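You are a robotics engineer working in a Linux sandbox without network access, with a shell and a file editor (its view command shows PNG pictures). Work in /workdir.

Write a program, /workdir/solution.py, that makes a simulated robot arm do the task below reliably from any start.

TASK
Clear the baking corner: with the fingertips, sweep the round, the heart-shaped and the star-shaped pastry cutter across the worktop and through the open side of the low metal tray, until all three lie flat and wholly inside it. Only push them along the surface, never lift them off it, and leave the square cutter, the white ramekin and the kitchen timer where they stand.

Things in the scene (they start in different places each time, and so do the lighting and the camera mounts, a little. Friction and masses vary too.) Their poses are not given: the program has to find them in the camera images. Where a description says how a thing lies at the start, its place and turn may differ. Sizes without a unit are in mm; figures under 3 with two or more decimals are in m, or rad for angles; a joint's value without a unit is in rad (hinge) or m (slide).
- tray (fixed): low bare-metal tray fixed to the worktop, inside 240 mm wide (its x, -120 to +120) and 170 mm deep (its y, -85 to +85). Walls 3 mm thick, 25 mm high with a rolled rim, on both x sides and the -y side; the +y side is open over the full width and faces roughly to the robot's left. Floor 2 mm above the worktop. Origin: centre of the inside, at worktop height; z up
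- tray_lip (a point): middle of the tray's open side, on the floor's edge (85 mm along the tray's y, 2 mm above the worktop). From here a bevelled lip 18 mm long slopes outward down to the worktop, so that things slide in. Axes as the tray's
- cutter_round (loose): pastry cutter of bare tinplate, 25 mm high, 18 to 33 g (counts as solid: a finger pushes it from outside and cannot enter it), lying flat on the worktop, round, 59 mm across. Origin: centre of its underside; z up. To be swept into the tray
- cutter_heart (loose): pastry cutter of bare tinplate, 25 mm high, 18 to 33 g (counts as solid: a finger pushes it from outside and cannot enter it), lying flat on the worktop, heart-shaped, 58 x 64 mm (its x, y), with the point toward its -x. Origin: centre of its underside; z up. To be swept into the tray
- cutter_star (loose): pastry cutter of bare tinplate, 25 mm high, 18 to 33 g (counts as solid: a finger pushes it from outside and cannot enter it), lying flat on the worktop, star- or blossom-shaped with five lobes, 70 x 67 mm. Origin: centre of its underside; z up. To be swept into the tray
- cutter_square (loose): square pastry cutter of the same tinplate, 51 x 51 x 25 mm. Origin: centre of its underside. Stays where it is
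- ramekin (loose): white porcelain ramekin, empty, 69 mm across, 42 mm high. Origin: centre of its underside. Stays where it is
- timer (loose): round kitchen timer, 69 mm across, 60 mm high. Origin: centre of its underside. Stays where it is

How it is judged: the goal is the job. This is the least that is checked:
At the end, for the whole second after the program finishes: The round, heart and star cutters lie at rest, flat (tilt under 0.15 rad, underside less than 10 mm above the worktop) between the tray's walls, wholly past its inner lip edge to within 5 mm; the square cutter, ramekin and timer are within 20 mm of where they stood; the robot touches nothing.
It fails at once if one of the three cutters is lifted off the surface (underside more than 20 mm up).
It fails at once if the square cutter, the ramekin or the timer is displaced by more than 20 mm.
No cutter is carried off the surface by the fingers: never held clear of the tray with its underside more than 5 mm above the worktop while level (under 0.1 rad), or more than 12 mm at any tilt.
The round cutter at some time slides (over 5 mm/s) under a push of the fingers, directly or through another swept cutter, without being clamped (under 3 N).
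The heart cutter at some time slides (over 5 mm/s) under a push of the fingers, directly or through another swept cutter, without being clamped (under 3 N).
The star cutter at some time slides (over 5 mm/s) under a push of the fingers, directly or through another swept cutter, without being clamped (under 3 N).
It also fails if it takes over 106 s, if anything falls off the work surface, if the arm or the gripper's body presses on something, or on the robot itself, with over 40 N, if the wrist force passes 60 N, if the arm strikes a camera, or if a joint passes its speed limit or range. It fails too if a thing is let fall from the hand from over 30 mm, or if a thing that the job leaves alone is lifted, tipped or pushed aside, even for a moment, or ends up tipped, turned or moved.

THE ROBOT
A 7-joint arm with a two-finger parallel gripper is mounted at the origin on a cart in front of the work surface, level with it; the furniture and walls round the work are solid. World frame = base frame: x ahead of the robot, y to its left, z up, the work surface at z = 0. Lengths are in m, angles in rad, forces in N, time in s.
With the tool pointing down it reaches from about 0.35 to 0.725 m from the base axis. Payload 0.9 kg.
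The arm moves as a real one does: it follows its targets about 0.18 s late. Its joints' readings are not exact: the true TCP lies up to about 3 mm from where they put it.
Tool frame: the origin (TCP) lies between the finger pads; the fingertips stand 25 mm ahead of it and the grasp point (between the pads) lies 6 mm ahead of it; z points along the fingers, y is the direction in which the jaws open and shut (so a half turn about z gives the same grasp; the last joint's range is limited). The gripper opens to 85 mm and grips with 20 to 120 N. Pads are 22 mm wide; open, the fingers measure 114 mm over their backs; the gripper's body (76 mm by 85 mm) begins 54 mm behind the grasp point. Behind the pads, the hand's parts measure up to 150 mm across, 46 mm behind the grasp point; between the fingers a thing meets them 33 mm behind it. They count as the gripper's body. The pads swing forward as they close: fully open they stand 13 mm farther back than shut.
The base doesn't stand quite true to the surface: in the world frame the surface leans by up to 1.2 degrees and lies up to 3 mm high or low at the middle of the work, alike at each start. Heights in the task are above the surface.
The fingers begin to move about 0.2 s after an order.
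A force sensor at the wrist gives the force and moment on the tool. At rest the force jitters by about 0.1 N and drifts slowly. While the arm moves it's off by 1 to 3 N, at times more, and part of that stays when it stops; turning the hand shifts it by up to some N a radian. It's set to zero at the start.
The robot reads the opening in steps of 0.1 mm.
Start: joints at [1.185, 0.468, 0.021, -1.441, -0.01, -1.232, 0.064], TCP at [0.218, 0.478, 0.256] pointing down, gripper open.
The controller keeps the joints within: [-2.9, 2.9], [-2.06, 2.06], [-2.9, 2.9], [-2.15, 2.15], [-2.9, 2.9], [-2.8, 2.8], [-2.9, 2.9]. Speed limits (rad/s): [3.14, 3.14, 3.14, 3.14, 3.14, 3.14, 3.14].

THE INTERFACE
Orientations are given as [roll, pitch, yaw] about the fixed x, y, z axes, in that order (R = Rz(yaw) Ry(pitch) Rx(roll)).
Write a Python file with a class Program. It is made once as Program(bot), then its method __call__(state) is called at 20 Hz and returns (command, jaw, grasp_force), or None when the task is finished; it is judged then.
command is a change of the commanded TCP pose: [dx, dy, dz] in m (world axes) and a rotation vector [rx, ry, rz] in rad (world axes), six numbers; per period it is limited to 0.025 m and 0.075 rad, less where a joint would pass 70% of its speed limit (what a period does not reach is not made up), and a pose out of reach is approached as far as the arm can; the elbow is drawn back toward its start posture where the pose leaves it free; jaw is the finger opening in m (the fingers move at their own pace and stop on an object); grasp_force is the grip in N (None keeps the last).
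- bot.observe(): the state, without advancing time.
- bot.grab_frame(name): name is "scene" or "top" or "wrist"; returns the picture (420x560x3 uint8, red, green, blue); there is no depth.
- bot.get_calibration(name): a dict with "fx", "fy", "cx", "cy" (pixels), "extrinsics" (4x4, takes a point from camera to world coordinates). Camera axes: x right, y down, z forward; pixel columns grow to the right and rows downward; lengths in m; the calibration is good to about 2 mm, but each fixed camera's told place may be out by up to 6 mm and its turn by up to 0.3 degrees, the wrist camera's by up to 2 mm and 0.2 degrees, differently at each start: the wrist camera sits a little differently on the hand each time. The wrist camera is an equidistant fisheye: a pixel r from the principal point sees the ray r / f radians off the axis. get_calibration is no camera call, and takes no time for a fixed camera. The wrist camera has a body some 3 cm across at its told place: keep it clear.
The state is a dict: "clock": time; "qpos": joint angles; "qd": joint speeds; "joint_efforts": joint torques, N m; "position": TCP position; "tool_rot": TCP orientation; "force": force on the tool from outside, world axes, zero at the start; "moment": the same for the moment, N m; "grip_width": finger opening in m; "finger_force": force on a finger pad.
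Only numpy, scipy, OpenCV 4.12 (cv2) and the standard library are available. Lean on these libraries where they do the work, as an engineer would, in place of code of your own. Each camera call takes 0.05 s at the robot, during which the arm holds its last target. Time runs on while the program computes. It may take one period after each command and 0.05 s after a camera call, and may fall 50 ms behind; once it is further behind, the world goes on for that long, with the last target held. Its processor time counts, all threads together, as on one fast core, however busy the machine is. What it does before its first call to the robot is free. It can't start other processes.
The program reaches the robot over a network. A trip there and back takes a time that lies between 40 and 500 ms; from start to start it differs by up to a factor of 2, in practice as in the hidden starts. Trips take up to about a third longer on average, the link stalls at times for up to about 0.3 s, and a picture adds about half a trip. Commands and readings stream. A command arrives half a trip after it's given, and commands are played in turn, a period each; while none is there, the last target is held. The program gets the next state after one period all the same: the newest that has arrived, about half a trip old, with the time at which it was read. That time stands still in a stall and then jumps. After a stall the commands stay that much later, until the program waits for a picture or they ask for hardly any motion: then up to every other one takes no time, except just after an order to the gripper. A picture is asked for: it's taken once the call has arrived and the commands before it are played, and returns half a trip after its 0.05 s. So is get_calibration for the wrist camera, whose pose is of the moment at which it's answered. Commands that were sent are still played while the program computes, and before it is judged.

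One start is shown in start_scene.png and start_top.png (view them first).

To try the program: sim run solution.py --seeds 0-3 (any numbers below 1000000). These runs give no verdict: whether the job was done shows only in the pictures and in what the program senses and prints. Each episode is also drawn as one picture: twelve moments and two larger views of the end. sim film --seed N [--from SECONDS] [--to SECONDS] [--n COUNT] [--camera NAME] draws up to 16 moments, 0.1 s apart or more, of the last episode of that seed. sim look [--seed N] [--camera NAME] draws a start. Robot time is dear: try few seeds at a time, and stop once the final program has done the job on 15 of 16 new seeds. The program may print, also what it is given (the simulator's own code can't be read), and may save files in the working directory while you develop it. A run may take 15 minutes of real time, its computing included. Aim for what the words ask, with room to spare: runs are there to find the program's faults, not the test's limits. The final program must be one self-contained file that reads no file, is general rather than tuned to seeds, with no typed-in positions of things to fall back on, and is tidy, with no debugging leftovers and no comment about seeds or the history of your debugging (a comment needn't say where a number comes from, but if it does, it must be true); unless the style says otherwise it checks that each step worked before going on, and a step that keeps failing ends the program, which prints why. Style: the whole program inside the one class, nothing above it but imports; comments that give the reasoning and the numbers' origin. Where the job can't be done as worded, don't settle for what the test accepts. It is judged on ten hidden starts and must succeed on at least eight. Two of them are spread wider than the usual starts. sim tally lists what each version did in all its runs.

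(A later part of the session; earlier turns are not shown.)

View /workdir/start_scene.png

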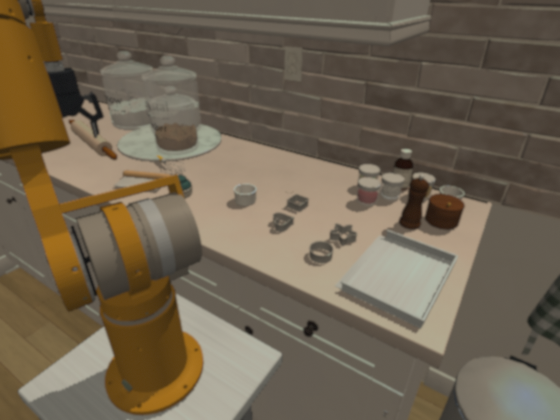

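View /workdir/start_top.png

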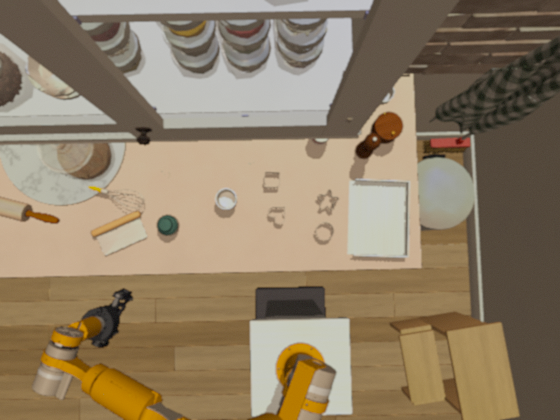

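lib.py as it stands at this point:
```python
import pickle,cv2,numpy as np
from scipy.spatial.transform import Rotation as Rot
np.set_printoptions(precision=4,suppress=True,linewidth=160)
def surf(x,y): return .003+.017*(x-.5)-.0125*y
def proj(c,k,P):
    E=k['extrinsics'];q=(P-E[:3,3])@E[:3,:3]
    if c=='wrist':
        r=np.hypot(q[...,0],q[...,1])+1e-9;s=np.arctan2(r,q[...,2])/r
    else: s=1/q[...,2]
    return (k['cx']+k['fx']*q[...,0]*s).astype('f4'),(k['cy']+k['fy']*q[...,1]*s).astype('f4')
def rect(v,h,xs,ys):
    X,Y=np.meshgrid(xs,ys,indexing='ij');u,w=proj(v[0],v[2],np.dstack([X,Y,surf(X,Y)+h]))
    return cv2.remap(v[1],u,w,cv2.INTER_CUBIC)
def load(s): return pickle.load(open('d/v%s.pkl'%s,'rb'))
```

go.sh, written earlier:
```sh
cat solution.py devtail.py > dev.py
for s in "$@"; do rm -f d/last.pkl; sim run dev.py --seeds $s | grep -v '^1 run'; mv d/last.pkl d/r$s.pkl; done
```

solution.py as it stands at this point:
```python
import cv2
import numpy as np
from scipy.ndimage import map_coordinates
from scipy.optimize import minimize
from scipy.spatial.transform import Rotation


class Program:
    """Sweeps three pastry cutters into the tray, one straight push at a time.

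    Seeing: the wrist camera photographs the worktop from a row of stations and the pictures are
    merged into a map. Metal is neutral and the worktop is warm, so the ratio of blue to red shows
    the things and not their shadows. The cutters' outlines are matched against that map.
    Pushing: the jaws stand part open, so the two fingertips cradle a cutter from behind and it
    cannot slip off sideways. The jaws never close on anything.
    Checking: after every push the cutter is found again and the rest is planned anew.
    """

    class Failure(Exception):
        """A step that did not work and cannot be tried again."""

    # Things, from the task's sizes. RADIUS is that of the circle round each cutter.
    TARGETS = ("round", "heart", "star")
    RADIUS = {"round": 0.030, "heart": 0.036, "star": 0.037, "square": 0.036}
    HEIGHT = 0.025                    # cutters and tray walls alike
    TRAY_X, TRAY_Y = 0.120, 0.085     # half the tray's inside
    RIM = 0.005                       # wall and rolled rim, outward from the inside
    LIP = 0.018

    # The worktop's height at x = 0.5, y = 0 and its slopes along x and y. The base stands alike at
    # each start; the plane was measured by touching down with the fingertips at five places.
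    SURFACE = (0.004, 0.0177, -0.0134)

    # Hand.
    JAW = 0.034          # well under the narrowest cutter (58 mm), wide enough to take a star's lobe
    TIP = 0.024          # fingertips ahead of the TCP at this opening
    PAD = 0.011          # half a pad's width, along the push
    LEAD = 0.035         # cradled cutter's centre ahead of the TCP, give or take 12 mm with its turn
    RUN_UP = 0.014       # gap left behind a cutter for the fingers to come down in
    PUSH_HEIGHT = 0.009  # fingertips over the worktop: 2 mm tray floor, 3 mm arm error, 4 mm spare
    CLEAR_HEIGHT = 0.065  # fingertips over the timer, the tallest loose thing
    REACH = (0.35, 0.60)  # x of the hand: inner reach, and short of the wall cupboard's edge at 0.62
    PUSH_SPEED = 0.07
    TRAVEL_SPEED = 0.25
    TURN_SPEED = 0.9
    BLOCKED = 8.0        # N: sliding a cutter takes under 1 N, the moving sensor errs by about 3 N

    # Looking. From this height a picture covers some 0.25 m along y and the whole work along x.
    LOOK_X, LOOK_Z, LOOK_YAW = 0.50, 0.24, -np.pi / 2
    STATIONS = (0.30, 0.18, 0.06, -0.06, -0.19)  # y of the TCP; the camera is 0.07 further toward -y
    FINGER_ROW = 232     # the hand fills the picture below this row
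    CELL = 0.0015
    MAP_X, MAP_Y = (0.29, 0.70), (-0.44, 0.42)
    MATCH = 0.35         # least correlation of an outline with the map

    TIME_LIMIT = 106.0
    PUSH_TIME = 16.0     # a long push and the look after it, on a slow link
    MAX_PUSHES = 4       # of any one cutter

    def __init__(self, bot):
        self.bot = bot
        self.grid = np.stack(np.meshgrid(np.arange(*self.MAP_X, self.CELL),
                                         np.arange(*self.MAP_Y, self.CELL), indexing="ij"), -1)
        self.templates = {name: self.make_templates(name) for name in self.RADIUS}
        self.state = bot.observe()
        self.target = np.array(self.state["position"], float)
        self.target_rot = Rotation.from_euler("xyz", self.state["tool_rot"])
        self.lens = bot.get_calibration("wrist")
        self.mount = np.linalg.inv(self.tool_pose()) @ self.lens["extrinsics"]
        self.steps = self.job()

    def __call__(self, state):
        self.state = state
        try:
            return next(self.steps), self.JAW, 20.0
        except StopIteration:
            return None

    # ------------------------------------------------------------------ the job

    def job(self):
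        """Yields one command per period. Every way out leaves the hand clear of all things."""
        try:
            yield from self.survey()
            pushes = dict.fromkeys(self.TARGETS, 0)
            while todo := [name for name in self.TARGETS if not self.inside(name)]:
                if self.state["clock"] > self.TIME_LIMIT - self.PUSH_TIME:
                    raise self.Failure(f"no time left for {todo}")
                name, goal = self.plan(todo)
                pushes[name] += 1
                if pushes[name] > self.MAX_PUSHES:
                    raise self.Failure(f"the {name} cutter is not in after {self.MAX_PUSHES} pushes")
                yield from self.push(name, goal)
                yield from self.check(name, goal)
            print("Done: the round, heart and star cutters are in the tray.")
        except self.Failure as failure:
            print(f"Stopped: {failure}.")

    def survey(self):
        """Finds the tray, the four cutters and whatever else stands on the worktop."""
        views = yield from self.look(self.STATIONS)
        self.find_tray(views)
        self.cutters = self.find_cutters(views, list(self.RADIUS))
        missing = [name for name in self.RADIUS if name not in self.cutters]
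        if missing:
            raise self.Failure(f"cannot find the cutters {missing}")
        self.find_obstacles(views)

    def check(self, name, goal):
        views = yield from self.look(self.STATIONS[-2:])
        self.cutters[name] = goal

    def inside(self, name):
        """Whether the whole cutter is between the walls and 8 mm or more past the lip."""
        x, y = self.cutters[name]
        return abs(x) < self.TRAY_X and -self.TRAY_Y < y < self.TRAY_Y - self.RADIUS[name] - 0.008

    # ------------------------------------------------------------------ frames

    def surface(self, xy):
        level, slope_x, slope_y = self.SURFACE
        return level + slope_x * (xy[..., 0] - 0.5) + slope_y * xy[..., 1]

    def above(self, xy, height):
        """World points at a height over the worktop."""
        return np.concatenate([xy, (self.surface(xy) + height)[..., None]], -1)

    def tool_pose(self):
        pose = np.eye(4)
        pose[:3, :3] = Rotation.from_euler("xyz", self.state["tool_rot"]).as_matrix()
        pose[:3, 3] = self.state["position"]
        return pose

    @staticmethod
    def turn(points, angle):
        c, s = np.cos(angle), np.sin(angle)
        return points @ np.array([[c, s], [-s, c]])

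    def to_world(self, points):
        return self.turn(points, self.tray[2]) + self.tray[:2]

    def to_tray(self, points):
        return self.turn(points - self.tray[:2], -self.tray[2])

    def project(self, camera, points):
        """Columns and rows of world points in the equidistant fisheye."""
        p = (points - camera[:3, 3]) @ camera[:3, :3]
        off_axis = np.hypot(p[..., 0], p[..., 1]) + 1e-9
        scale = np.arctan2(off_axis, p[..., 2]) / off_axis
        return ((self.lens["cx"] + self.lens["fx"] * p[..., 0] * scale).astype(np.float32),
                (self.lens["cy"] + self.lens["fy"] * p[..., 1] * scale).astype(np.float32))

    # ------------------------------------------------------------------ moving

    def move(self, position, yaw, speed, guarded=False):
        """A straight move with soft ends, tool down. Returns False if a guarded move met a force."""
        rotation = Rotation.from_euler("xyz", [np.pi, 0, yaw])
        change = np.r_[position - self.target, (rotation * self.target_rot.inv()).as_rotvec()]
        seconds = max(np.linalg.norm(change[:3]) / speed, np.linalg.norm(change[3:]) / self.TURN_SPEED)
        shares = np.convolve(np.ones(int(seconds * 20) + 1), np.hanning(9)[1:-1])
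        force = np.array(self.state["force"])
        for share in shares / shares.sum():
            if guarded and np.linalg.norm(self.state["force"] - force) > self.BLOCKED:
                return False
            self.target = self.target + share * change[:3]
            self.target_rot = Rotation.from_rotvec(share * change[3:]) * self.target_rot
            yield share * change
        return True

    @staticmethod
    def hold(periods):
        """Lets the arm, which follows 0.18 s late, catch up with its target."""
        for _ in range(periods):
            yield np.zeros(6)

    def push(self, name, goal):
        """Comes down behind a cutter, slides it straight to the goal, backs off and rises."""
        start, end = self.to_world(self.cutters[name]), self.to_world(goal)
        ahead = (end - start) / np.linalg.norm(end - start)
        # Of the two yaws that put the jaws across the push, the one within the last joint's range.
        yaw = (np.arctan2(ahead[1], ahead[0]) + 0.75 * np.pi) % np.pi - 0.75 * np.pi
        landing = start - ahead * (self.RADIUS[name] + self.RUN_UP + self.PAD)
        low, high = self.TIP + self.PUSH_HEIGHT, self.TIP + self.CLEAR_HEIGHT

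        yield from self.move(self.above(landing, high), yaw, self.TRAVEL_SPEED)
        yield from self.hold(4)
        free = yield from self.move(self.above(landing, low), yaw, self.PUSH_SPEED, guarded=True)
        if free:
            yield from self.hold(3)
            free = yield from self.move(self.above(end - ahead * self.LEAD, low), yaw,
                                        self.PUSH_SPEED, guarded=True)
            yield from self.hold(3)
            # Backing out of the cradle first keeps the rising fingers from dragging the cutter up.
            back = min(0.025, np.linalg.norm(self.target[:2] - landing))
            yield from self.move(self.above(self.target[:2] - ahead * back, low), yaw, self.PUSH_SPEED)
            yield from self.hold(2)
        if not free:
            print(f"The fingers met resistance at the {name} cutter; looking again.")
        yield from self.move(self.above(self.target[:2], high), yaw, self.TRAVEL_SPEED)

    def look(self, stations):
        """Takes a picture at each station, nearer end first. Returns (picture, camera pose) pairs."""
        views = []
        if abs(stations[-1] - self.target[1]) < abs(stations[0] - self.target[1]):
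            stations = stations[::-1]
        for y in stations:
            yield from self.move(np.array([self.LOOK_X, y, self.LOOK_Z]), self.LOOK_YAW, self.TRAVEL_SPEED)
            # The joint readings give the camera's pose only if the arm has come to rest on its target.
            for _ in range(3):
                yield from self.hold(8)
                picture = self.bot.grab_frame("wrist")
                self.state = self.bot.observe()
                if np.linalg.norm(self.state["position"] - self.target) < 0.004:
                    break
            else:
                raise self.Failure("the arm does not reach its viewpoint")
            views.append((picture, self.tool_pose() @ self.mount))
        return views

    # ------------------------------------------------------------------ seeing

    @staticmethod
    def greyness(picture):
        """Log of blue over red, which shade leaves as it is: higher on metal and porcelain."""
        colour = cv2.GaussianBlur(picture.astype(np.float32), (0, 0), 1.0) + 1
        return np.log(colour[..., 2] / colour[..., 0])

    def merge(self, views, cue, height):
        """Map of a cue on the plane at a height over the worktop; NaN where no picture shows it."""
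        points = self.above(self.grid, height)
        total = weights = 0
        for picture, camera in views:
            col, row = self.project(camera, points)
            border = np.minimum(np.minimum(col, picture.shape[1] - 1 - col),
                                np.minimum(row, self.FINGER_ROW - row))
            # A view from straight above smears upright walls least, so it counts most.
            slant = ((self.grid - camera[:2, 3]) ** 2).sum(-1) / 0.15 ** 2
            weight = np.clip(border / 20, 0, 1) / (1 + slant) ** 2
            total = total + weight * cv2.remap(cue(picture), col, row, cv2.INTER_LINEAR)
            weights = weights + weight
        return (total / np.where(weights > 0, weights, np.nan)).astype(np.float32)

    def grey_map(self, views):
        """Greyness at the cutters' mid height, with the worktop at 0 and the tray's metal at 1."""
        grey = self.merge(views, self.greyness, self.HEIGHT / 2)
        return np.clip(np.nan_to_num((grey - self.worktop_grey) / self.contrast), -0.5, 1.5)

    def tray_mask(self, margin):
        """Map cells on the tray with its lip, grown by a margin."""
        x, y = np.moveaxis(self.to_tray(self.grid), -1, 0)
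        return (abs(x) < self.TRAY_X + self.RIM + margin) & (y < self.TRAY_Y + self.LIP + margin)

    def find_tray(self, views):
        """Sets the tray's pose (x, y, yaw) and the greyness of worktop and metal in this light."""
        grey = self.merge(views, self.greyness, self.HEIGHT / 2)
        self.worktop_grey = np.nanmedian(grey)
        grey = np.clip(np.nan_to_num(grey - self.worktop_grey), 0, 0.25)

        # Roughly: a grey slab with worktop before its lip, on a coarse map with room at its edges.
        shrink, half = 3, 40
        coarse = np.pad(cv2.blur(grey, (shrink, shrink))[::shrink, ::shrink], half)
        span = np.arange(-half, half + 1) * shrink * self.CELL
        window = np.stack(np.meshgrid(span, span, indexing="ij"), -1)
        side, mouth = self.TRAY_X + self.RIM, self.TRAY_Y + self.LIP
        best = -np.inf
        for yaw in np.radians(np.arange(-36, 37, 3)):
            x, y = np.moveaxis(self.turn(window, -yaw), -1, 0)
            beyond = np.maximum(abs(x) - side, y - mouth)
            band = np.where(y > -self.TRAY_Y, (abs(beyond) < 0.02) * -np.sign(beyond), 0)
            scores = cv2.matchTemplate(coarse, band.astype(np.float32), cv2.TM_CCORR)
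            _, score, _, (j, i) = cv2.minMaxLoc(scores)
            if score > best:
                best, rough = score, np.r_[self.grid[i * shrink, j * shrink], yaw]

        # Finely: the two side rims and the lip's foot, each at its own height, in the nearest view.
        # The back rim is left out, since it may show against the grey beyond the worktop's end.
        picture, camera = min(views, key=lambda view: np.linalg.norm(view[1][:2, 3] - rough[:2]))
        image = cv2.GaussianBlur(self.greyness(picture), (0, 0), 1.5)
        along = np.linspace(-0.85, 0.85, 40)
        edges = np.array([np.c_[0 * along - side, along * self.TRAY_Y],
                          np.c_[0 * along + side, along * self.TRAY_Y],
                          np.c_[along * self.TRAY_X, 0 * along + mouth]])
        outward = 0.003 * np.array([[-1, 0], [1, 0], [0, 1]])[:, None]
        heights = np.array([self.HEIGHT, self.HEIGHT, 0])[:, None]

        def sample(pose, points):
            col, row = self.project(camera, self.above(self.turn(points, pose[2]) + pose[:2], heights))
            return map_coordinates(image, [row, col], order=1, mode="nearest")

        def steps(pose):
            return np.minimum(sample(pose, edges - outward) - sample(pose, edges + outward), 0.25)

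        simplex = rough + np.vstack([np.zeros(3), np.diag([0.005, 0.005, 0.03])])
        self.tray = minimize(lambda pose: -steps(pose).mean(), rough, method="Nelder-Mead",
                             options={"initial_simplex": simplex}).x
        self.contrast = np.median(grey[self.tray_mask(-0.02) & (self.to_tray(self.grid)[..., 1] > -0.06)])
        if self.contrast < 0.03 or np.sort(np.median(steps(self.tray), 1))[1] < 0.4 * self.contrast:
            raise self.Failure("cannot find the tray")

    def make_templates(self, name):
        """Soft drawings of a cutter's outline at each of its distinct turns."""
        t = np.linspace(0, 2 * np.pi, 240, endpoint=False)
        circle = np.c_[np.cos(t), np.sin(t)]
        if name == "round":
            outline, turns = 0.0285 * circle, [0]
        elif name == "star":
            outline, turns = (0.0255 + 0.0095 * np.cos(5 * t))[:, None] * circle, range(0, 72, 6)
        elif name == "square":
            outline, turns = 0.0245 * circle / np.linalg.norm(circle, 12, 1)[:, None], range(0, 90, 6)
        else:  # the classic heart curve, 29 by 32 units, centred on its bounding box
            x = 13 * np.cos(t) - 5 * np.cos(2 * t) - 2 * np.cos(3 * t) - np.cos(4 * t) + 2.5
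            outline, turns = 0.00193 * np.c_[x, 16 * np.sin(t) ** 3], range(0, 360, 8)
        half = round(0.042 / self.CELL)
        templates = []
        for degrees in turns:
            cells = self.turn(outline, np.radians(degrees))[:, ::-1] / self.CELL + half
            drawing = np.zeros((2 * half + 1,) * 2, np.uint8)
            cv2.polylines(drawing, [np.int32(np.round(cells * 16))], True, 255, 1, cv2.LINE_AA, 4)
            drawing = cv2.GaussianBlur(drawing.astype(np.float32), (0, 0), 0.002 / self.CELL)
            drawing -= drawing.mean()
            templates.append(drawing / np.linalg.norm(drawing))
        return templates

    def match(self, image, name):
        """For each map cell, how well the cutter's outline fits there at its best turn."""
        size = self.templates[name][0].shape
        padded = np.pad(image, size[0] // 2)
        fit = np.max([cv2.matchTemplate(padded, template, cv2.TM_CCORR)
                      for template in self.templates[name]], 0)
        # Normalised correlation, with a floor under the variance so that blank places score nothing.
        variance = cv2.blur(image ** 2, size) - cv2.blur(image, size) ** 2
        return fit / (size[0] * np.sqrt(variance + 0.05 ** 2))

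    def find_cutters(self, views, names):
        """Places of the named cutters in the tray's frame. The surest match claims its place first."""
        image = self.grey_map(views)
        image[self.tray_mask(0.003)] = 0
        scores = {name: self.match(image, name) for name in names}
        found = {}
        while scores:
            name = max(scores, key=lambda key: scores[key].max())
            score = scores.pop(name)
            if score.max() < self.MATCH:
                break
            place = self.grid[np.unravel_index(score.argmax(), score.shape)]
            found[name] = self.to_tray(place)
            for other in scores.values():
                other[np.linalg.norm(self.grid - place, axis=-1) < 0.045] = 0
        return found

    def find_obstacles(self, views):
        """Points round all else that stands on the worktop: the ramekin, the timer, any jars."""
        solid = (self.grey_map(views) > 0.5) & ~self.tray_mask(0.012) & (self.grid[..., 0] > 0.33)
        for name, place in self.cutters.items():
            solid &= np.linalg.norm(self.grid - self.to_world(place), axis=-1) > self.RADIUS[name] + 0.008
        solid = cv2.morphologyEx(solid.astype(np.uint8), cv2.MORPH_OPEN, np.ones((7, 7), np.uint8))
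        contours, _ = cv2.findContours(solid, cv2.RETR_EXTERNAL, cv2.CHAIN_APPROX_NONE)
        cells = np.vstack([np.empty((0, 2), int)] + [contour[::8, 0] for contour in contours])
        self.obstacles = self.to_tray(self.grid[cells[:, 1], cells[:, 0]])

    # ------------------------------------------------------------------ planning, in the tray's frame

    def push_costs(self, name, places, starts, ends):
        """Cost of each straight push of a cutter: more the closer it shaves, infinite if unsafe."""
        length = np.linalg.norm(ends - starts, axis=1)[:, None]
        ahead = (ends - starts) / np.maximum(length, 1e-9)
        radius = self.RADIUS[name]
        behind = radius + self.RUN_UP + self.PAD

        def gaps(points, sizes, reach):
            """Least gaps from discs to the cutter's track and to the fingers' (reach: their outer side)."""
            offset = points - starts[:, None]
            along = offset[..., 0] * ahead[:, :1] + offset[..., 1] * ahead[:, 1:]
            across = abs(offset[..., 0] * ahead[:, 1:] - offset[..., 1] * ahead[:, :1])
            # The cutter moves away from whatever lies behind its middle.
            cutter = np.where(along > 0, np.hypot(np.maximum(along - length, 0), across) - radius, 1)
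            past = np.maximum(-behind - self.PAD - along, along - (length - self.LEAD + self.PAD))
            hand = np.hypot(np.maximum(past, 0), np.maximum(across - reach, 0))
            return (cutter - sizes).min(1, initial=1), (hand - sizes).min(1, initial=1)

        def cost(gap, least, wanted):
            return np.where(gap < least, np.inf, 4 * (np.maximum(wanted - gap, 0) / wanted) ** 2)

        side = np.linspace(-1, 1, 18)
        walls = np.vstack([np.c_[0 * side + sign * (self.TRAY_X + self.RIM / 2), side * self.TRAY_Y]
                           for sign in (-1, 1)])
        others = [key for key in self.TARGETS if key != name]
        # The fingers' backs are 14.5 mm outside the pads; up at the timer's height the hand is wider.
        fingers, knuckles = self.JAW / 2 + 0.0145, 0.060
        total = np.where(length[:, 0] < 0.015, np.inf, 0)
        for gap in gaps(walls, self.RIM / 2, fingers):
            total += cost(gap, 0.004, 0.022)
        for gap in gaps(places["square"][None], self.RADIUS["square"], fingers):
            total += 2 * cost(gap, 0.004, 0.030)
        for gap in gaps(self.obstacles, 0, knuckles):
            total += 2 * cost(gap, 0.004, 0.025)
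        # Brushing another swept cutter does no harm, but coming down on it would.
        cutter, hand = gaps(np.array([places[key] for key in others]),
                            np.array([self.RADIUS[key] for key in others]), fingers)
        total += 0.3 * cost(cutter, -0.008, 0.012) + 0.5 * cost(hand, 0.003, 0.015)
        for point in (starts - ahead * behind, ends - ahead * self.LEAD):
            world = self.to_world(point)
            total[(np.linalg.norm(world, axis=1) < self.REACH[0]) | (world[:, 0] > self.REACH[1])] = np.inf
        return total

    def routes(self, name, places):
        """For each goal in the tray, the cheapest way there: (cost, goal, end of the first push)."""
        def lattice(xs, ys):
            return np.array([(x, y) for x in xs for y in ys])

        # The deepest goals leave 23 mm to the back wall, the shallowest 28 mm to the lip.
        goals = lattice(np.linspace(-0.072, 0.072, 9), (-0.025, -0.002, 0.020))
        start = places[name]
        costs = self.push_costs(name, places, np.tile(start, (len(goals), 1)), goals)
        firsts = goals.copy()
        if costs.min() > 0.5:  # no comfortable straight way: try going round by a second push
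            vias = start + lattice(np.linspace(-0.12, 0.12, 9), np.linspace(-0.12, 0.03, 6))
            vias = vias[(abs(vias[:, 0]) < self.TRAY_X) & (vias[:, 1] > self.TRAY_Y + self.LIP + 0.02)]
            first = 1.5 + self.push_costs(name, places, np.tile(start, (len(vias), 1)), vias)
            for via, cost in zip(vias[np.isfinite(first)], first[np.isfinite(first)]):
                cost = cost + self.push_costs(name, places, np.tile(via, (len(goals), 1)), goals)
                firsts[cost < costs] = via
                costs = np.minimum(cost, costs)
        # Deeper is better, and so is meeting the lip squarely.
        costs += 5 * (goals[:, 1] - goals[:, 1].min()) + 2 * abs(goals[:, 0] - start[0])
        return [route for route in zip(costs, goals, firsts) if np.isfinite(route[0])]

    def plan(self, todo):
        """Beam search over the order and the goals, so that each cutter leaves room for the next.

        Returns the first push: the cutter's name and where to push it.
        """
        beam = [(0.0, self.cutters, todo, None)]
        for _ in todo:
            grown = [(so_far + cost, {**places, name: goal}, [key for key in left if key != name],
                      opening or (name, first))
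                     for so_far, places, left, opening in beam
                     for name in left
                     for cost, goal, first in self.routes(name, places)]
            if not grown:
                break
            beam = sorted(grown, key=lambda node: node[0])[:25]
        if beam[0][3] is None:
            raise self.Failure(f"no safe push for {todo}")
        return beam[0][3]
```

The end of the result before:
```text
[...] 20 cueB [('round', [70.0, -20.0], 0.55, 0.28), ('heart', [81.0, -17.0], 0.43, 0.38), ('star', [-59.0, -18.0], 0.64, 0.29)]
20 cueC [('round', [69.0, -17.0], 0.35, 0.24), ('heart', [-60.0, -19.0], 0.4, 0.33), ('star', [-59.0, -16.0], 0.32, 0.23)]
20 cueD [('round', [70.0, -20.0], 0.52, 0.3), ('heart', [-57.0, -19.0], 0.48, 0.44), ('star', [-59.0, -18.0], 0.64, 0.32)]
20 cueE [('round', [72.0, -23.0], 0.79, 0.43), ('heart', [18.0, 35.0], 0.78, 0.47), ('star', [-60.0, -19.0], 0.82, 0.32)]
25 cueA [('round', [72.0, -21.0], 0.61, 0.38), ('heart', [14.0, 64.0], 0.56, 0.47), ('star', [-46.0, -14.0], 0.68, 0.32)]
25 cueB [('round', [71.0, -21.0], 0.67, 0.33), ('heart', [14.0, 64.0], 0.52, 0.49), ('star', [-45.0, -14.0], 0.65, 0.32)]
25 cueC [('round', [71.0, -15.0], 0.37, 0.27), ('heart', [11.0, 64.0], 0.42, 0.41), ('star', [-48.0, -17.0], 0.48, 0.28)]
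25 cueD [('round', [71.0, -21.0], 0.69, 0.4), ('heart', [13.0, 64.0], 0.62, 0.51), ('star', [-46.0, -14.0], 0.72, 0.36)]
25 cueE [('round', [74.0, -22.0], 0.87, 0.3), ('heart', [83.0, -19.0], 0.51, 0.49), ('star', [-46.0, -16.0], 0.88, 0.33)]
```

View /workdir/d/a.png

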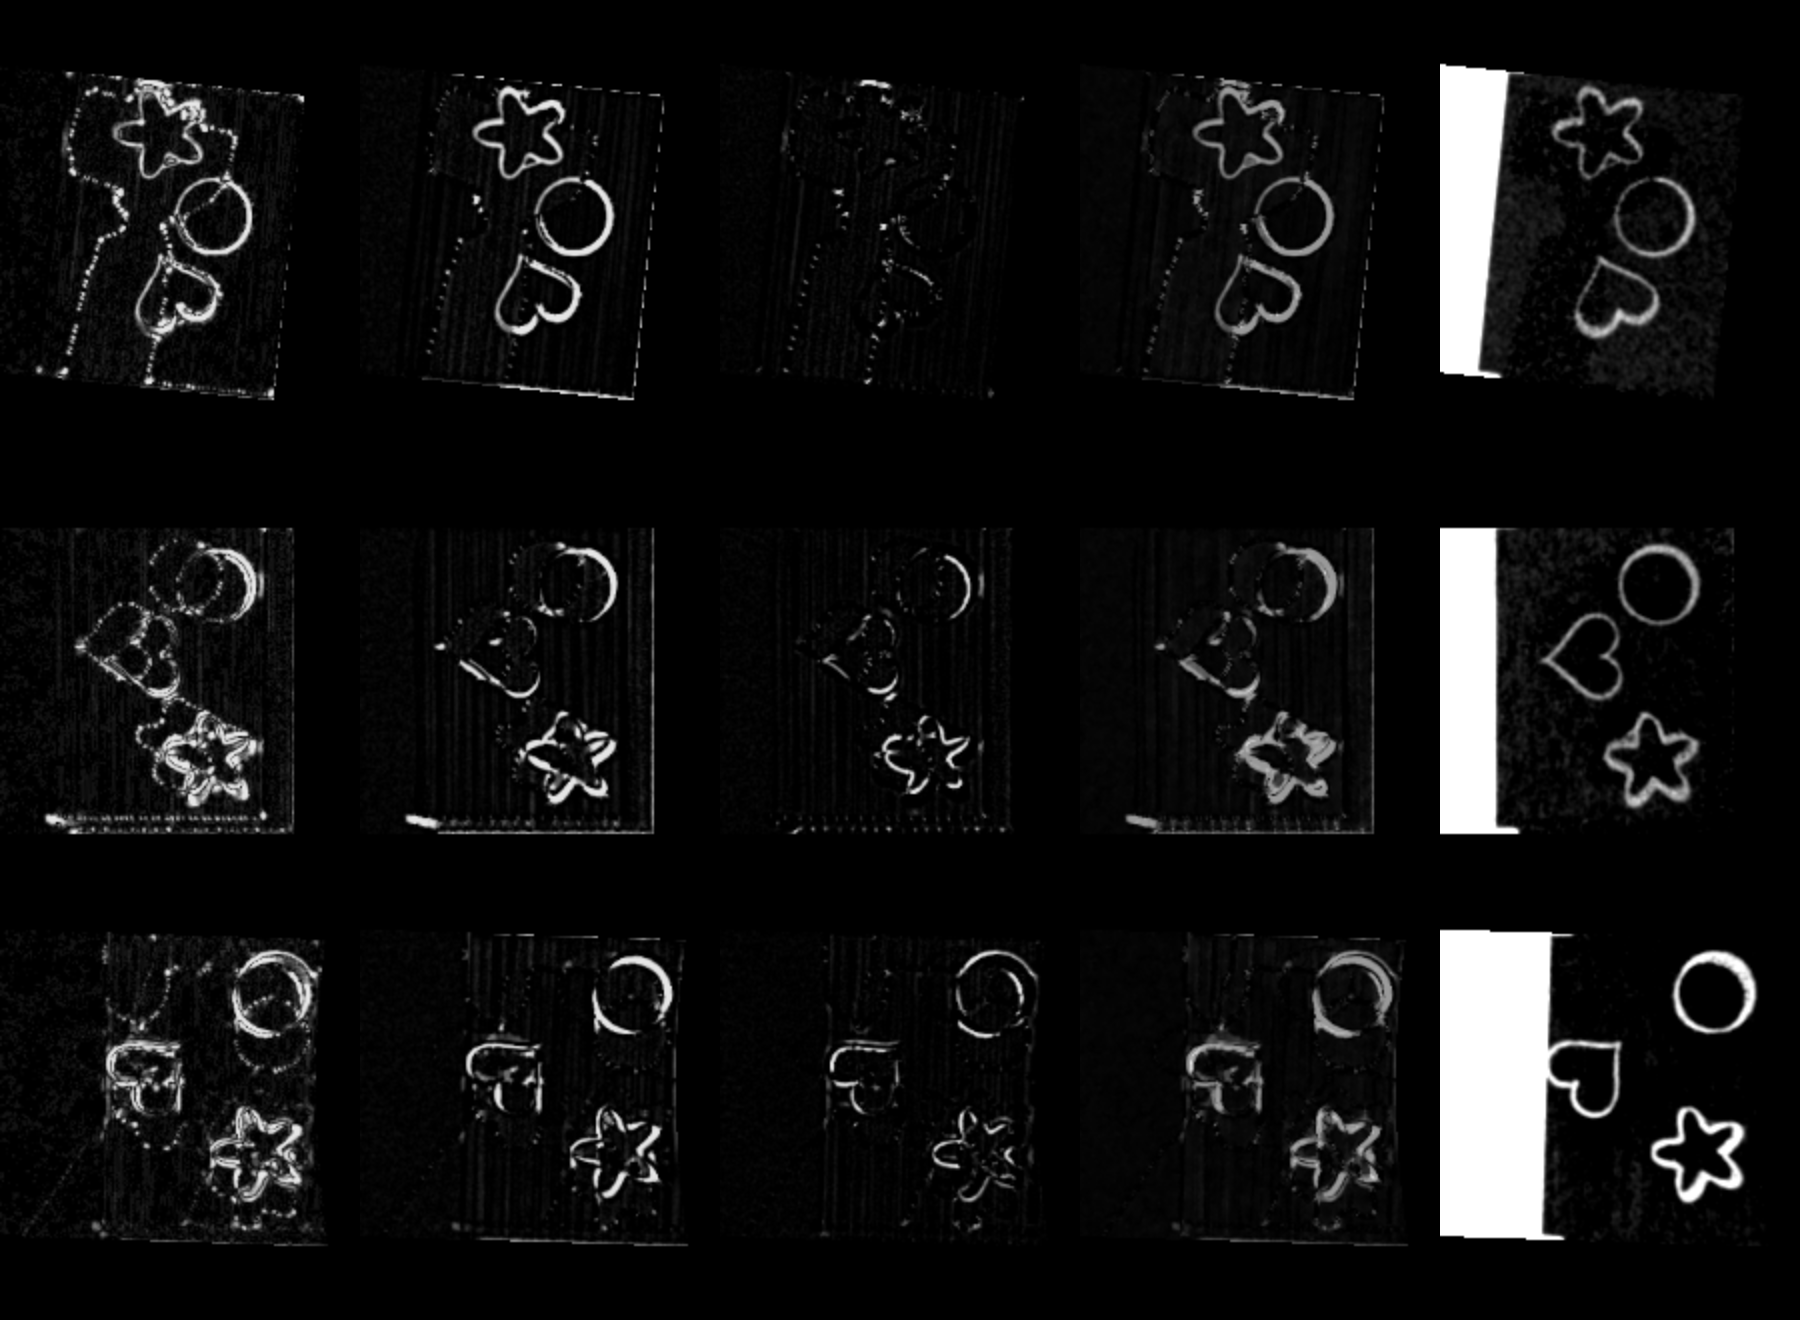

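```bash
cd /workdir; python3 - <<'E'
s=open('solution.py').read()
def rep(a,b):
    global s
    assert s.count(a)==1,a
    s=s.replace(a,b)
def between(a,b,new):
    global s
    i=s.index(a);j=s.index(b,i);s=s[:i]+new+s[j:]
between("    Seeing: the wrist",'    """\n\n    class','''    Seeing: the wrist camera photographs the worktop from a row of stations and the pictures are
    merged into a map. Worktop, tray and cutters differ in tint, and shade hardly changes a tint, so
    the map shows the things and not their shadows. The cutters' outlines are matched against it.
    Pushing: the jaws stand part open, so the two fingertips cradle a cutter from behind and it
    does not slip off sideways. The jaws never close on anything.
    Checking: after every push the cutter is found again and the rest is planned anew.
''')
between("    JAW = ","    PAD = ",'''    CRADLE = 0.026       # opening: too narrow for a heart's lobe (32 mm), loose on a star's (20 mm)
    RELEASE = 0.040      # opening that frees a lobe which has worked its way between the fingers
    TIP = 0.025          # fingertips ahead of the TCP
''')
rep("LEAD = 0.035         # cradled cutter's centre ahead of the TCP, give or take 12 mm with its turn","LEAD = 0.033         # cradled cutter's centre ahead of the TCP, give or take 10 mm with its turn")
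between("    STATIONS = ","    FINGER_ROW",'''    STATIONS = (0.30, 0.17, 0.05, -0.08, -0.21)  # y of the TCP
    CAMERA_LEAD = 0.07   # the camera is this much further toward -y
''')
rep("MATCH = 0.35         # least correlation of an outline with the map","MATCH = 0.45         # least correlation of an outline with the map; a clear cutter gives about 0.8")
rep("PUSH_TIME = 16.0     # a long push and the look after it, on a slow link","PUSH_TIME = 15.0     # a long push, from planning to the fingers being clear again\n    LOOK_TIME = 4.5      # going to a station and taking a picture, on a slow link")
rep("        self.steps = self.job()","        self.jaw = self.CRADLE\n        self.steps = self.job()")
rep("next(self.steps), self.JAW, 20.0","next(self.steps), self.jaw, 20.0")
rep('''            print("Done: the round, heart and star cutters are in the tray.")
''','''            print("Done. In the tray's frame, mm:", ", ".join(
                f"{name} at {np.round(1000 * self.cutters[name])}" for name in self.TARGETS))
''')
between("    def survey","    def inside",'''    def survey(self):
        """Finds the tray, the four cutters and whatever else stands on the worktop."""
        views = yield from self.look(self.STATIONS)
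        self.find_tray(views)
        self.cutters = {}
        if missing := self.find_cutters(views, list(self.RADIUS)):
            raise self.Failure(f"cannot find the cutters {missing}")
        self.find_obstacles(views)

    def check(self, name, goal):
        """Finds the pushed cutter and its neighbours again: near the goal, or failing that anywhere."""
        self.cutters[name] = goal
        station = self.to_world(goal)[1] + self.CAMERA_LEAD
        views = yield from self.look((station, station + 0.12))
        near = [key for key, place in self.cutters.items() if self.in_view(views, place)]
        if self.find_cutters(views, near):
            print(f"A cutter is not where it should be after pushing the {name}; searching the worktop.")
            views += yield from self.look(self.STATIONS)
            if missing := self.find_cutters(views, list(self.RADIUS)):
                raise self.Failure(f"lost sight of the cutters {missing}")

''')
between("    def push(","    def look(",'''    def arrived(self):
        """Whether the arm and the jaws are where they were sent."""
        return (np.linalg.norm(self.state["position"] - self.target) < 0.003
                and abs(self.state["grip_width"] - self.jaw) < 0.003)

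    def settle(self):
        """Waits for the readings to show arrival; 3 s is well over lag, trip and a stall together."""
        for _ in range(60):
            yield from self.hold(1)
            if self.arrived():
                return
        raise self.Failure("the hand does not get to where it was sent")

    def push(self, name, goal):
        """Comes down behind a cutter, slides it straight to the goal, backs off and rises."""
        start, end = self.to_world(self.cutters[name]), self.to_world(goal)
        ahead = (end - start) / np.linalg.norm(end - start)
        # Of the two yaws that put the jaws across the push, the one within the last joint's range.
        yaw = (np.arctan2(ahead[1], ahead[0]) + 0.75 * np.pi) % np.pi - 0.75 * np.pi
        landing = start - ahead * (self.RADIUS[name] + self.RUN_UP + self.PAD)
        low, high = self.TIP + self.PUSH_HEIGHT, self.TIP + self.CLEAR_HEIGHT

        yield from self.move(self.above(landing, high), yaw, self.TRAVEL_SPEED)
        yield from self.settle()
        free = yield from self.move(self.above(landing, low), yaw, self.PUSH_SPEED, guarded=True)
        if free:
            yield from self.hold(3)
            free = yield from self.move(self.above(end - ahead * self.LEAD, low), yaw,
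                                        self.PUSH_SPEED, guarded=True)
            # Opening up and backing out keeps the fingers from dragging the cutter back or up.
            self.jaw = self.RELEASE
            if free:
                yield from self.hold(12)
            back = min(0.030, np.linalg.norm(self.target[:2] - landing))
            yield from self.move(self.above(self.target[:2] - ahead * back, low), yaw, self.PUSH_SPEED)
            yield from self.hold(3)
        if not free:
            print(f"The fingers met resistance at the {name} cutter; looking again.")
        yield from self.move(self.above(self.target[:2], high), yaw, self.TRAVEL_SPEED)
        self.jaw = self.CRADLE

''')
between("        for y in stations:","    # ------------------------------------------------------------------ seeing",'''        for y in stations:
            if self.state["clock"] > self.TIME_LIMIT - self.LOOK_TIME:
                raise self.Failure("no time left to look at the result")
            yield from self.move(np.array([self.LOOK_X, y, self.LOOK_Z]), self.LOOK_YAW, self.TRAVEL_SPEED)
            # The joint readings give the camera's pose only once the arm has come to rest.
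            yield from self.settle()
            yield from self.hold(3)
            picture = self.bot.grab_frame("wrist")
            self.state = self.bot.observe()
            views.append((picture, self.tool_pose() @ self.mount))
        return views

''')
between("    @staticmethod\n    def greyness","    def merge",'''    @staticmethod
    def tint(picture):
        """Two log ratios of the colours: blue over red (higher on grey things), and green over both."""
        red, green, blue = cv2.split(np.log(cv2.GaussianBlur(picture.astype(np.float32), (0, 0), 1.0) + 1))
        return np.dstack([blue - red, green - (red + blue) / 2])

    @staticmethod
    def lines(picture):
        """Thin dark and bright lines, from 0 to 1: a cutter's wall and rim, but not a shadow's edge."""
        light = np.log(cv2.GaussianBlur(picture.astype(np.float32).mean(2), (0, 0), 0.6) + 4)
        return sum(np.minimum(cv2.morphologyEx(light, hat, cv2.getStructuringElement(cv2.MORPH_ELLIPSE, size)),
                              0.2) / 0.4
                   for hat, size in ((cv2.MORPH_BLACKHAT, (7, 7)), (cv2.MORPH_TOPHAT, (5, 5))))

    def in_view(self, views, place):
        """Whether a cutter at this place shows whole (35 pixels each way) in one of the pictures."""
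        point = self.above(self.to_world(place), self.HEIGHT)
        return any(35 < self.project(camera, point)[1] < self.FINGER_ROW - 35 for _, camera in views)

''')
rep('''            weight = np.clip(border / 20, 0, 1) / (1 + slant) ** 2
            total = total + weight * cv2.remap(cue(picture), col, row, cv2.INTER_LINEAR)''','''            weight = (np.clip(border / 20, 0, 1) / (1 + slant) ** 2)[..., None]
            total = total + weight * np.atleast_3d(cv2.remap(cue(picture), col, row, cv2.INTER_LINEAR))''')
between("    def grey_map","    def tray_mask",'''    def tint_map(self, views):
        """How far the tint at the cutters' mid height is from that of the bare worktop or tray floor."""
        tint = self.merge(views, self.tint, self.HEIGHT / 2)
        ground = np.where(self.tray_mask(0)[..., None], self.tray_tint, self.worktop_tint)
        distance = np.nan_to_num(np.linalg.norm(tint - ground, axis=-1))
        distance[self.tray_mask(0.006) & ~self.tray_mask(-0.008)] = 0  # the tray's own outline
        return distance

''')
rep('''        return (abs(x) < self.TRAY_X + self.RIM + margin) & (y < self.TRAY_Y + self.LIP + margin)''','''        return ((abs(x) < self.TRAY_X + self.RIM + margin)
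                & (y < self.TRAY_Y + self.LIP + margin) & (-y < self.TRAY_Y + self.RIM + margin))''')
between('''        """Sets the tray's pose''',"        # Roughly",'''        """Sets the tray's pose (x, y, yaw) and the tints of worktop and tray in this light."""
        tint = self.merge(views, self.tint, self.HEIGHT / 2)
        self.worktop_tint = np.nanmedian(tint, (0, 1))
        grey = np.clip(np.nan_to_num(tint - self.worktop_tint)[..., 0], 0, 0.25)

''')
rep("cv2.GaussianBlur(self.greyness(picture), (0, 0), 1.5)","cv2.GaussianBlur(self.tint(picture)[..., 0], (0, 0), 1.5)")
between("        self.contrast = ",'            raise self.Failure("cannot find the tray','''        self.tray_tint = np.nanmedian(tint[self.tray_mask(-0.015)], 0)
        # The tray must be greyer than the worktop, and two of the three edges must show that step.
        contrast = self.tray_tint[0] - self.worktop_tint[0]
        if not (contrast > 0.02 and np.sort(np.median(steps(self.tray), 1))[1] > 0.4 * contrast):
''')
between("    def match(","        size = self.templates",'''    def match(self, image, name, noise):
        """For each map cell, how well the cutter's outline fits there at its best turn."""
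''')
rep("variance + 0.05 ** 2","variance + noise ** 2")
between("    def find_cutters","    # ------------------------------------------------------------------ planning",'''    def find_cutters(self, views, names):
        """Updates the named cutters' places, in the tray's frame. Returns the names not found."""
        tint = self.tint_map(views)
        # On the tray it is metal on metal and the tints may be alike, so thin lines count there too.
        floor = self.tray_mask(-0.010)
        lines = np.nan_to_num(self.merge(views, self.lines, 0.8 * self.HEIGHT)[..., 0]) * floor
        cells = self.to_tray(self.grid)
        scores = {}
        for name in names:
            scores[name] = np.maximum(self.match(tint, name, 0.003), self.match(lines, name, 0.05) * floor)
            if name in self.cutters:  # a near tie goes to the place where the cutter is expected
                scores[name] -= np.minimum(2 * np.linalg.norm(cells - self.cutters[name], axis=-1), 0.1)

        # The surest match claims its place first; two cutters' centres are never within 45 mm.
        taken = [place for name, place in self.cutters.items() if name not in names]
        while scores:
            for place in taken:
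                for score in scores.values():
                    score[np.linalg.norm(cells - place, axis=-1) < 0.045] = 0
            name = max(scores, key=lambda key: scores[key].max())
            if scores[name].max() < self.MATCH:
                break
            self.cutters[name] = cells.reshape(-1, 2)[scores.pop(name).argmax()]
            taken = [self.cutters[name]]
        return list(scores)

    def find_obstacles(self, views):
        """Points round all else that stands on the worktop: the ramekin, the timer, the pepper mill."""
        cells = self.to_tray(self.grid)
        solid = self.tint_map(views) > 0.4 * np.linalg.norm(self.tray_tint - self.worktop_tint)
        # Past the tray's back and short of the arm's reach the map runs off the worktop.
        solid &= ~self.tray_mask(0.012) & (cells[..., 1] > -0.05) & (self.grid[..., 0] > self.REACH[0] - 0.02)
        for name, place in self.cutters.items():
            solid &= np.linalg.norm(cells - place, axis=-1) > self.RADIUS[name] + 0.008
        solid = cv2.morphologyEx(solid.astype(np.uint8), cv2.MORPH_OPEN, np.ones((9, 9), np.uint8))
        contours, _ = cv2.findContours(solid, cv2.RETR_EXTERNAL, cv2.CHAIN_APPROX_NONE)
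        outline = np.vstack([np.empty((0, 2), int)] + [contour[::8, 0] for contour in contours])
        self.obstacles = cells[outline[:, 1], outline[:, 0]]

''')
rep("self.JAW / 2 + 0.0145","self.RELEASE / 2 + 0.0145")
rep("np.linspace(-0.072, 0.072, 9), (-0.025, -0.002, 0.020)","np.linspace(-0.068, 0.068, 9), (-0.028, -0.005, 0.018)")
rep("leave 23 mm to the back wall, the shallowest 28 mm","leave 20 mm to the back wall, the shallowest 30 mm")
rep("[:25]","[:50]")
open('solution.py','w').write(s)
E
cat > off.py <<'E'
from lib import *
import solution,time,sys
class Bot:
    def __init__(s,lens): s.lens=lens
    def observe(s): return dict(position=np.zeros(3),tool_rot=np.zeros(3),clock=0)
    def get_calibration(s,n): return s.lens
def mk(lens): return solution.Program(Bot(lens))
def viz(p,views,found):
    g=p.tint_map(views);im=np.dstack([np.clip(g*2000+20,0,255).astype('u1')]*3)
    px=lambda q:tuple(np.int32(np.round((p.to_world(np.array(q))-p.grid[0,0])/p.CELL))[::-1].tolist())
    cv2.polylines(im,[np.array([px(q) for q in((-.12,.085),(-.12,-.085),(.12,-.085),(.12,.085),(.12,.103),(-.12,.103))])],False,(0,0,255))
    for n,q in found.items(): cv2.circle(im,px(q),int(p.RADIUS[n]/p.CELL),dict(round=(0,255,0),heart=(0,0,255),star=(0,255,255),square=(255,0,0))[n])
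    for q in p.obstacles: cv2.circle(im,px(q),1,(255,0,255))
    return im[::-1,::-1]
def rate(p,v,names):
    g=p.tint_map(v);S={n:p.match(g,n,.003) for n in p.RADIUS};T=p.to_tray(p.grid);o=[]
    for n in names:
        m=np.linalg.norm(T-p.cutters[n],axis=-1)<.012;o.append('%s %.2f/%.2f'%(n,S[n][m].max(),max(S[k][m].max() for k in S if k!=n)))
    return '  '.join(o)
if __name__=='__main__':
  rows=[]
  for s in sys.argv[1:]:
    r=pickle.load(open('d/r%s.pkl'%s,'rb'));p=mk(r['lens']);v=r['looks'][0];p.cutters={}
    t=time.process_time();p.find_tray(v);m=p.find_cutters(v,list(p.RADIUS));p.find_obstacles(v);t=time.process_time()-t
    print(s,p.tray,p.tray_tint-p.worktop_tint,m,rate(p,v,list(p.cutters)),'cpu %.2f'%t);a=viz(p,v,p.cutters)
    for _,(n,g),k in r['plans']:
        v=r['looks'][k];p.cutters[n]=g;near=[k for k,q in p.cutters.items() if p.in_view(v,q)];m=p.find_cutters(v,near)
        print('    ',n,'off goal',((p.cutters[n]-g)*1e3).round(),m,rate(p,v,near))
    top=min(v,key=lambda w:w[1][1,3])[0]
    rows.append(np.hstack([a,viz(p,v,p.cutters)[:,300:],top[:a.shape[0],100:460,::-1]]))
  cv2.imwrite('d/a.png',np.vstack(rows))
E
python3 off.py 0 20 25; bash go.sh 25 24 11 1; python3 off.py 25 24 11 1
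```

View /workdir/d/a.png

```text
0 [ 0.4563 -0.2781 -0.1022] [ 0.1199 -0.0013] [] round 0.93/0.65  heart 0.91/0.63  square 0.87/0.63  star 0.87/0.37 cpu 0.91
     round off goal [-0.  3.] [] round 0.76/0.52  heart 0.86/0.56
     heart off goal [11.  7.] [] round 0.71/0.46  heart 0.73/0.42
     star off goal [6. 5.] [] round 0.70/0.46  heart 0.74/0.43  star 0.73/0.34
20 [ 0.4538 -0.2815 -0.0013] [0.1235 0.0199] [] heart 0.92/0.64  square 0.91/0.63  round 0.87/0.61  star 0.85/0.43 cpu 0.76
     star off goal [-8.  6.] [] round 0.85/0.59  star 0.78/0.36
     round off goal [-0.  0.] [] round 0.79/0.53  star 0.78/0.37
     heart off goal [-0. 15.] [] heart 0.73/0.48  round 0.76/0.51  star 0.79/0.38
25 [ 0.4764 -0.321  -0.0321] [0.1528 0.006 ] [] round 0.91/0.64  star 0.91/0.43  heart 0.89/0.61  square 0.89/0.64 cpu 0.72
     star off goal [0. 0.] [] round 0.91/0.65
     round off goal [0. 0.] [] 
     heart off goal [-4. 44.] [] heart 0.76/0.48
seed 25: ran (56.76 s, 1.93 s of it while the program computed)
  peaks (forces smoothed over 0.04 s; joint_speed as a share of its limit): {'wrist_N': 1.0, 'joint_speed': 0.22}
  printed:
    t=13.2 {'star': [-54.0, 155.0], 'round': [41.0, 154.0], 'heart': [-8.0, 337.0], 'square': [45.0, 495.0]} -> star [-51. -28.] cpu 0.66
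    t=27.3 {'star': [-49.0, -22.0], 'round': [41.0, 155.0], 'heart': [-8.0, 337.0], 'square': [45.0, 495.0]} -> round [ 68. -28.] cpu 0.17
    t=40.0 {'star': [-48.0, -22.0], 'round': [71.0, -30.0], 'heart': [-8.0, 337.0], 'square': [45.0, 495.0]} -> heart [17. 18.] cpu 0.01
    Done. In the tray's frame, mm: round at [ 71. -31.], heart at [20. 11.], star at [-49. -23.]
seed 25 drawn, picture: /workdir/pics/film_9_25.png
seed 24: ran (14.84 s, 0.64 s of it while the program computed)
  peaks (forces smoothed over 0.04 s; joint_speed as a share of its limit): {'wrist_N': 0.89, 'joint_speed': 0.21}
  printed:
    Stopped: cannot find the cutters ['round'].
seed 24 drawn, picture: /workdir/pics/film_10_24.png
seed 11: ran (58.83 s, 2.33 s of it while the program computed)
  peaks (forces smoothed over 0.04 s; joint_speed as a share of its limit): {'wrist_N': 0.99, 'joint_speed': 0.21}
  printed:
    t=13.5 {'round': [4.0, 327.0], 'heart': [-51.0, 197.0], 'star': [49.0, 177.0], 'square': [115.0, 345.0]} -> heart [-51. -28.] cpu 1.11
    t=28.5 {'round': [4.0, 327.0], 'heart': [-68.0, -23.0], 'star': [49.0, 179.0], 'square': [115.0, 345.0]} -> star [ 68. -28.] cpu 0.27
    t=42.1 {'round': [4.0, 327.0], 'heart': [-68.0, -24.0], 'star': [56.0, -27.0], 'square': [115.0, 345.0]} -> round [ 0. 18.] cpu 0.00
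    Done. In the tray's frame, mm: round at [-1. 17.], heart at [-68. -24.], star at [ 56. -28.]
seed 11 drawn, picture: /workdir/pics/film_11_11.png
seed 1: ran (53.6 s, 2.58 s of it while the program computed)
  peaks (forces smoothed over 0.04 s; joint_speed as a share of its limit): {'wrist_N': 0.99, 'joint_speed': 0.23}
  printed:
    t=11.6 {'round': [-49.0, 167.0], 'heart': [-8.0, 338.0], 'star': [48.0, 145.0], 'square': [114.0, 367.0]} -> star [ 51. -28.] cpu 0.97
    t=25.0 {'round': [-49.0, 167.0], 'heart': [-8.0, 338.0], 'star': [65.0, -36.0], 'square': [114.0, 367.0]} -> round [-68. -28.] cpu 0.35
    t=37.5 {'round': [-67.0, -29.0], 'heart': [-8.0, 338.0], 'star': [65.0, -36.0], 'square': [114.0, 367.0]} -> heart [ 0. 18.] cpu 0.00
    Done. In the tray's frame, mm: round at [-68. -32.], heart at [-14.  18.], star at [ 65. -37.]
seed 1 drawn, picture: /workdir/pics/film_12_1.png
25 [ 0.4764 -0.3208 -0.0348] [0.1525 0.0058] [] star 0.90/0.43  round 0.90/0.60  heart 0.89/0.62  square 0.87/0.63 cpu 0.74
     star off goal [2. 6.] [] star 0.90/0.40  round 0.86/0.62
     round off goal [ 3. -2.] [] star 0.89/0.40  round 0.86/0.56
     heart off goal [ 3. -7.] [] star 0.81/0.38  round 0.78/0.51  heart 0.74/0.47
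24 [ 0.4696 -0.3005 -0.0075] [ 0.1371 -0.0136] ['round'] heart 0.82/0.60  star 0.64/0.81  square 0.52/0.72 cpu 0.66
11 [ 0.4679 -0.2471 -0.0996] [0.1369 0.0108] [] round 0.92/0.62  heart 0.90/0.62  star 0.89/0.38  square 0.85/0.64 cpu 0.88
     heart off goal [-17.   5.] [] heart 0.85/0.62  star 0.84/0.40
     star off goal [-12.   1.] [] heart 0.86/0.63  star 0.83/0.36
     round off goal [-1. -1.] [] round 0.76/0.42  heart 0.78/0.51  star 0.81/0.34
1 [ 0.4821 -0.278   0.0845] [0.1566 0.0302] [] round 0.93/0.65  heart 0.91/0.66  star 0.87/0.38  square 0.86/0.62 cpu 0.73
     star off goal [14. -8.] [] round 0.87/0.63  star 0.80/0.39
     round off goal [ 1. -1.] [] round 0.88/0.60  star 0.82/0.37
     heart off goal [-14.  -0.] [] round 0.83/0.56  heart 0.77/0.57  star 0.77/0.39
```

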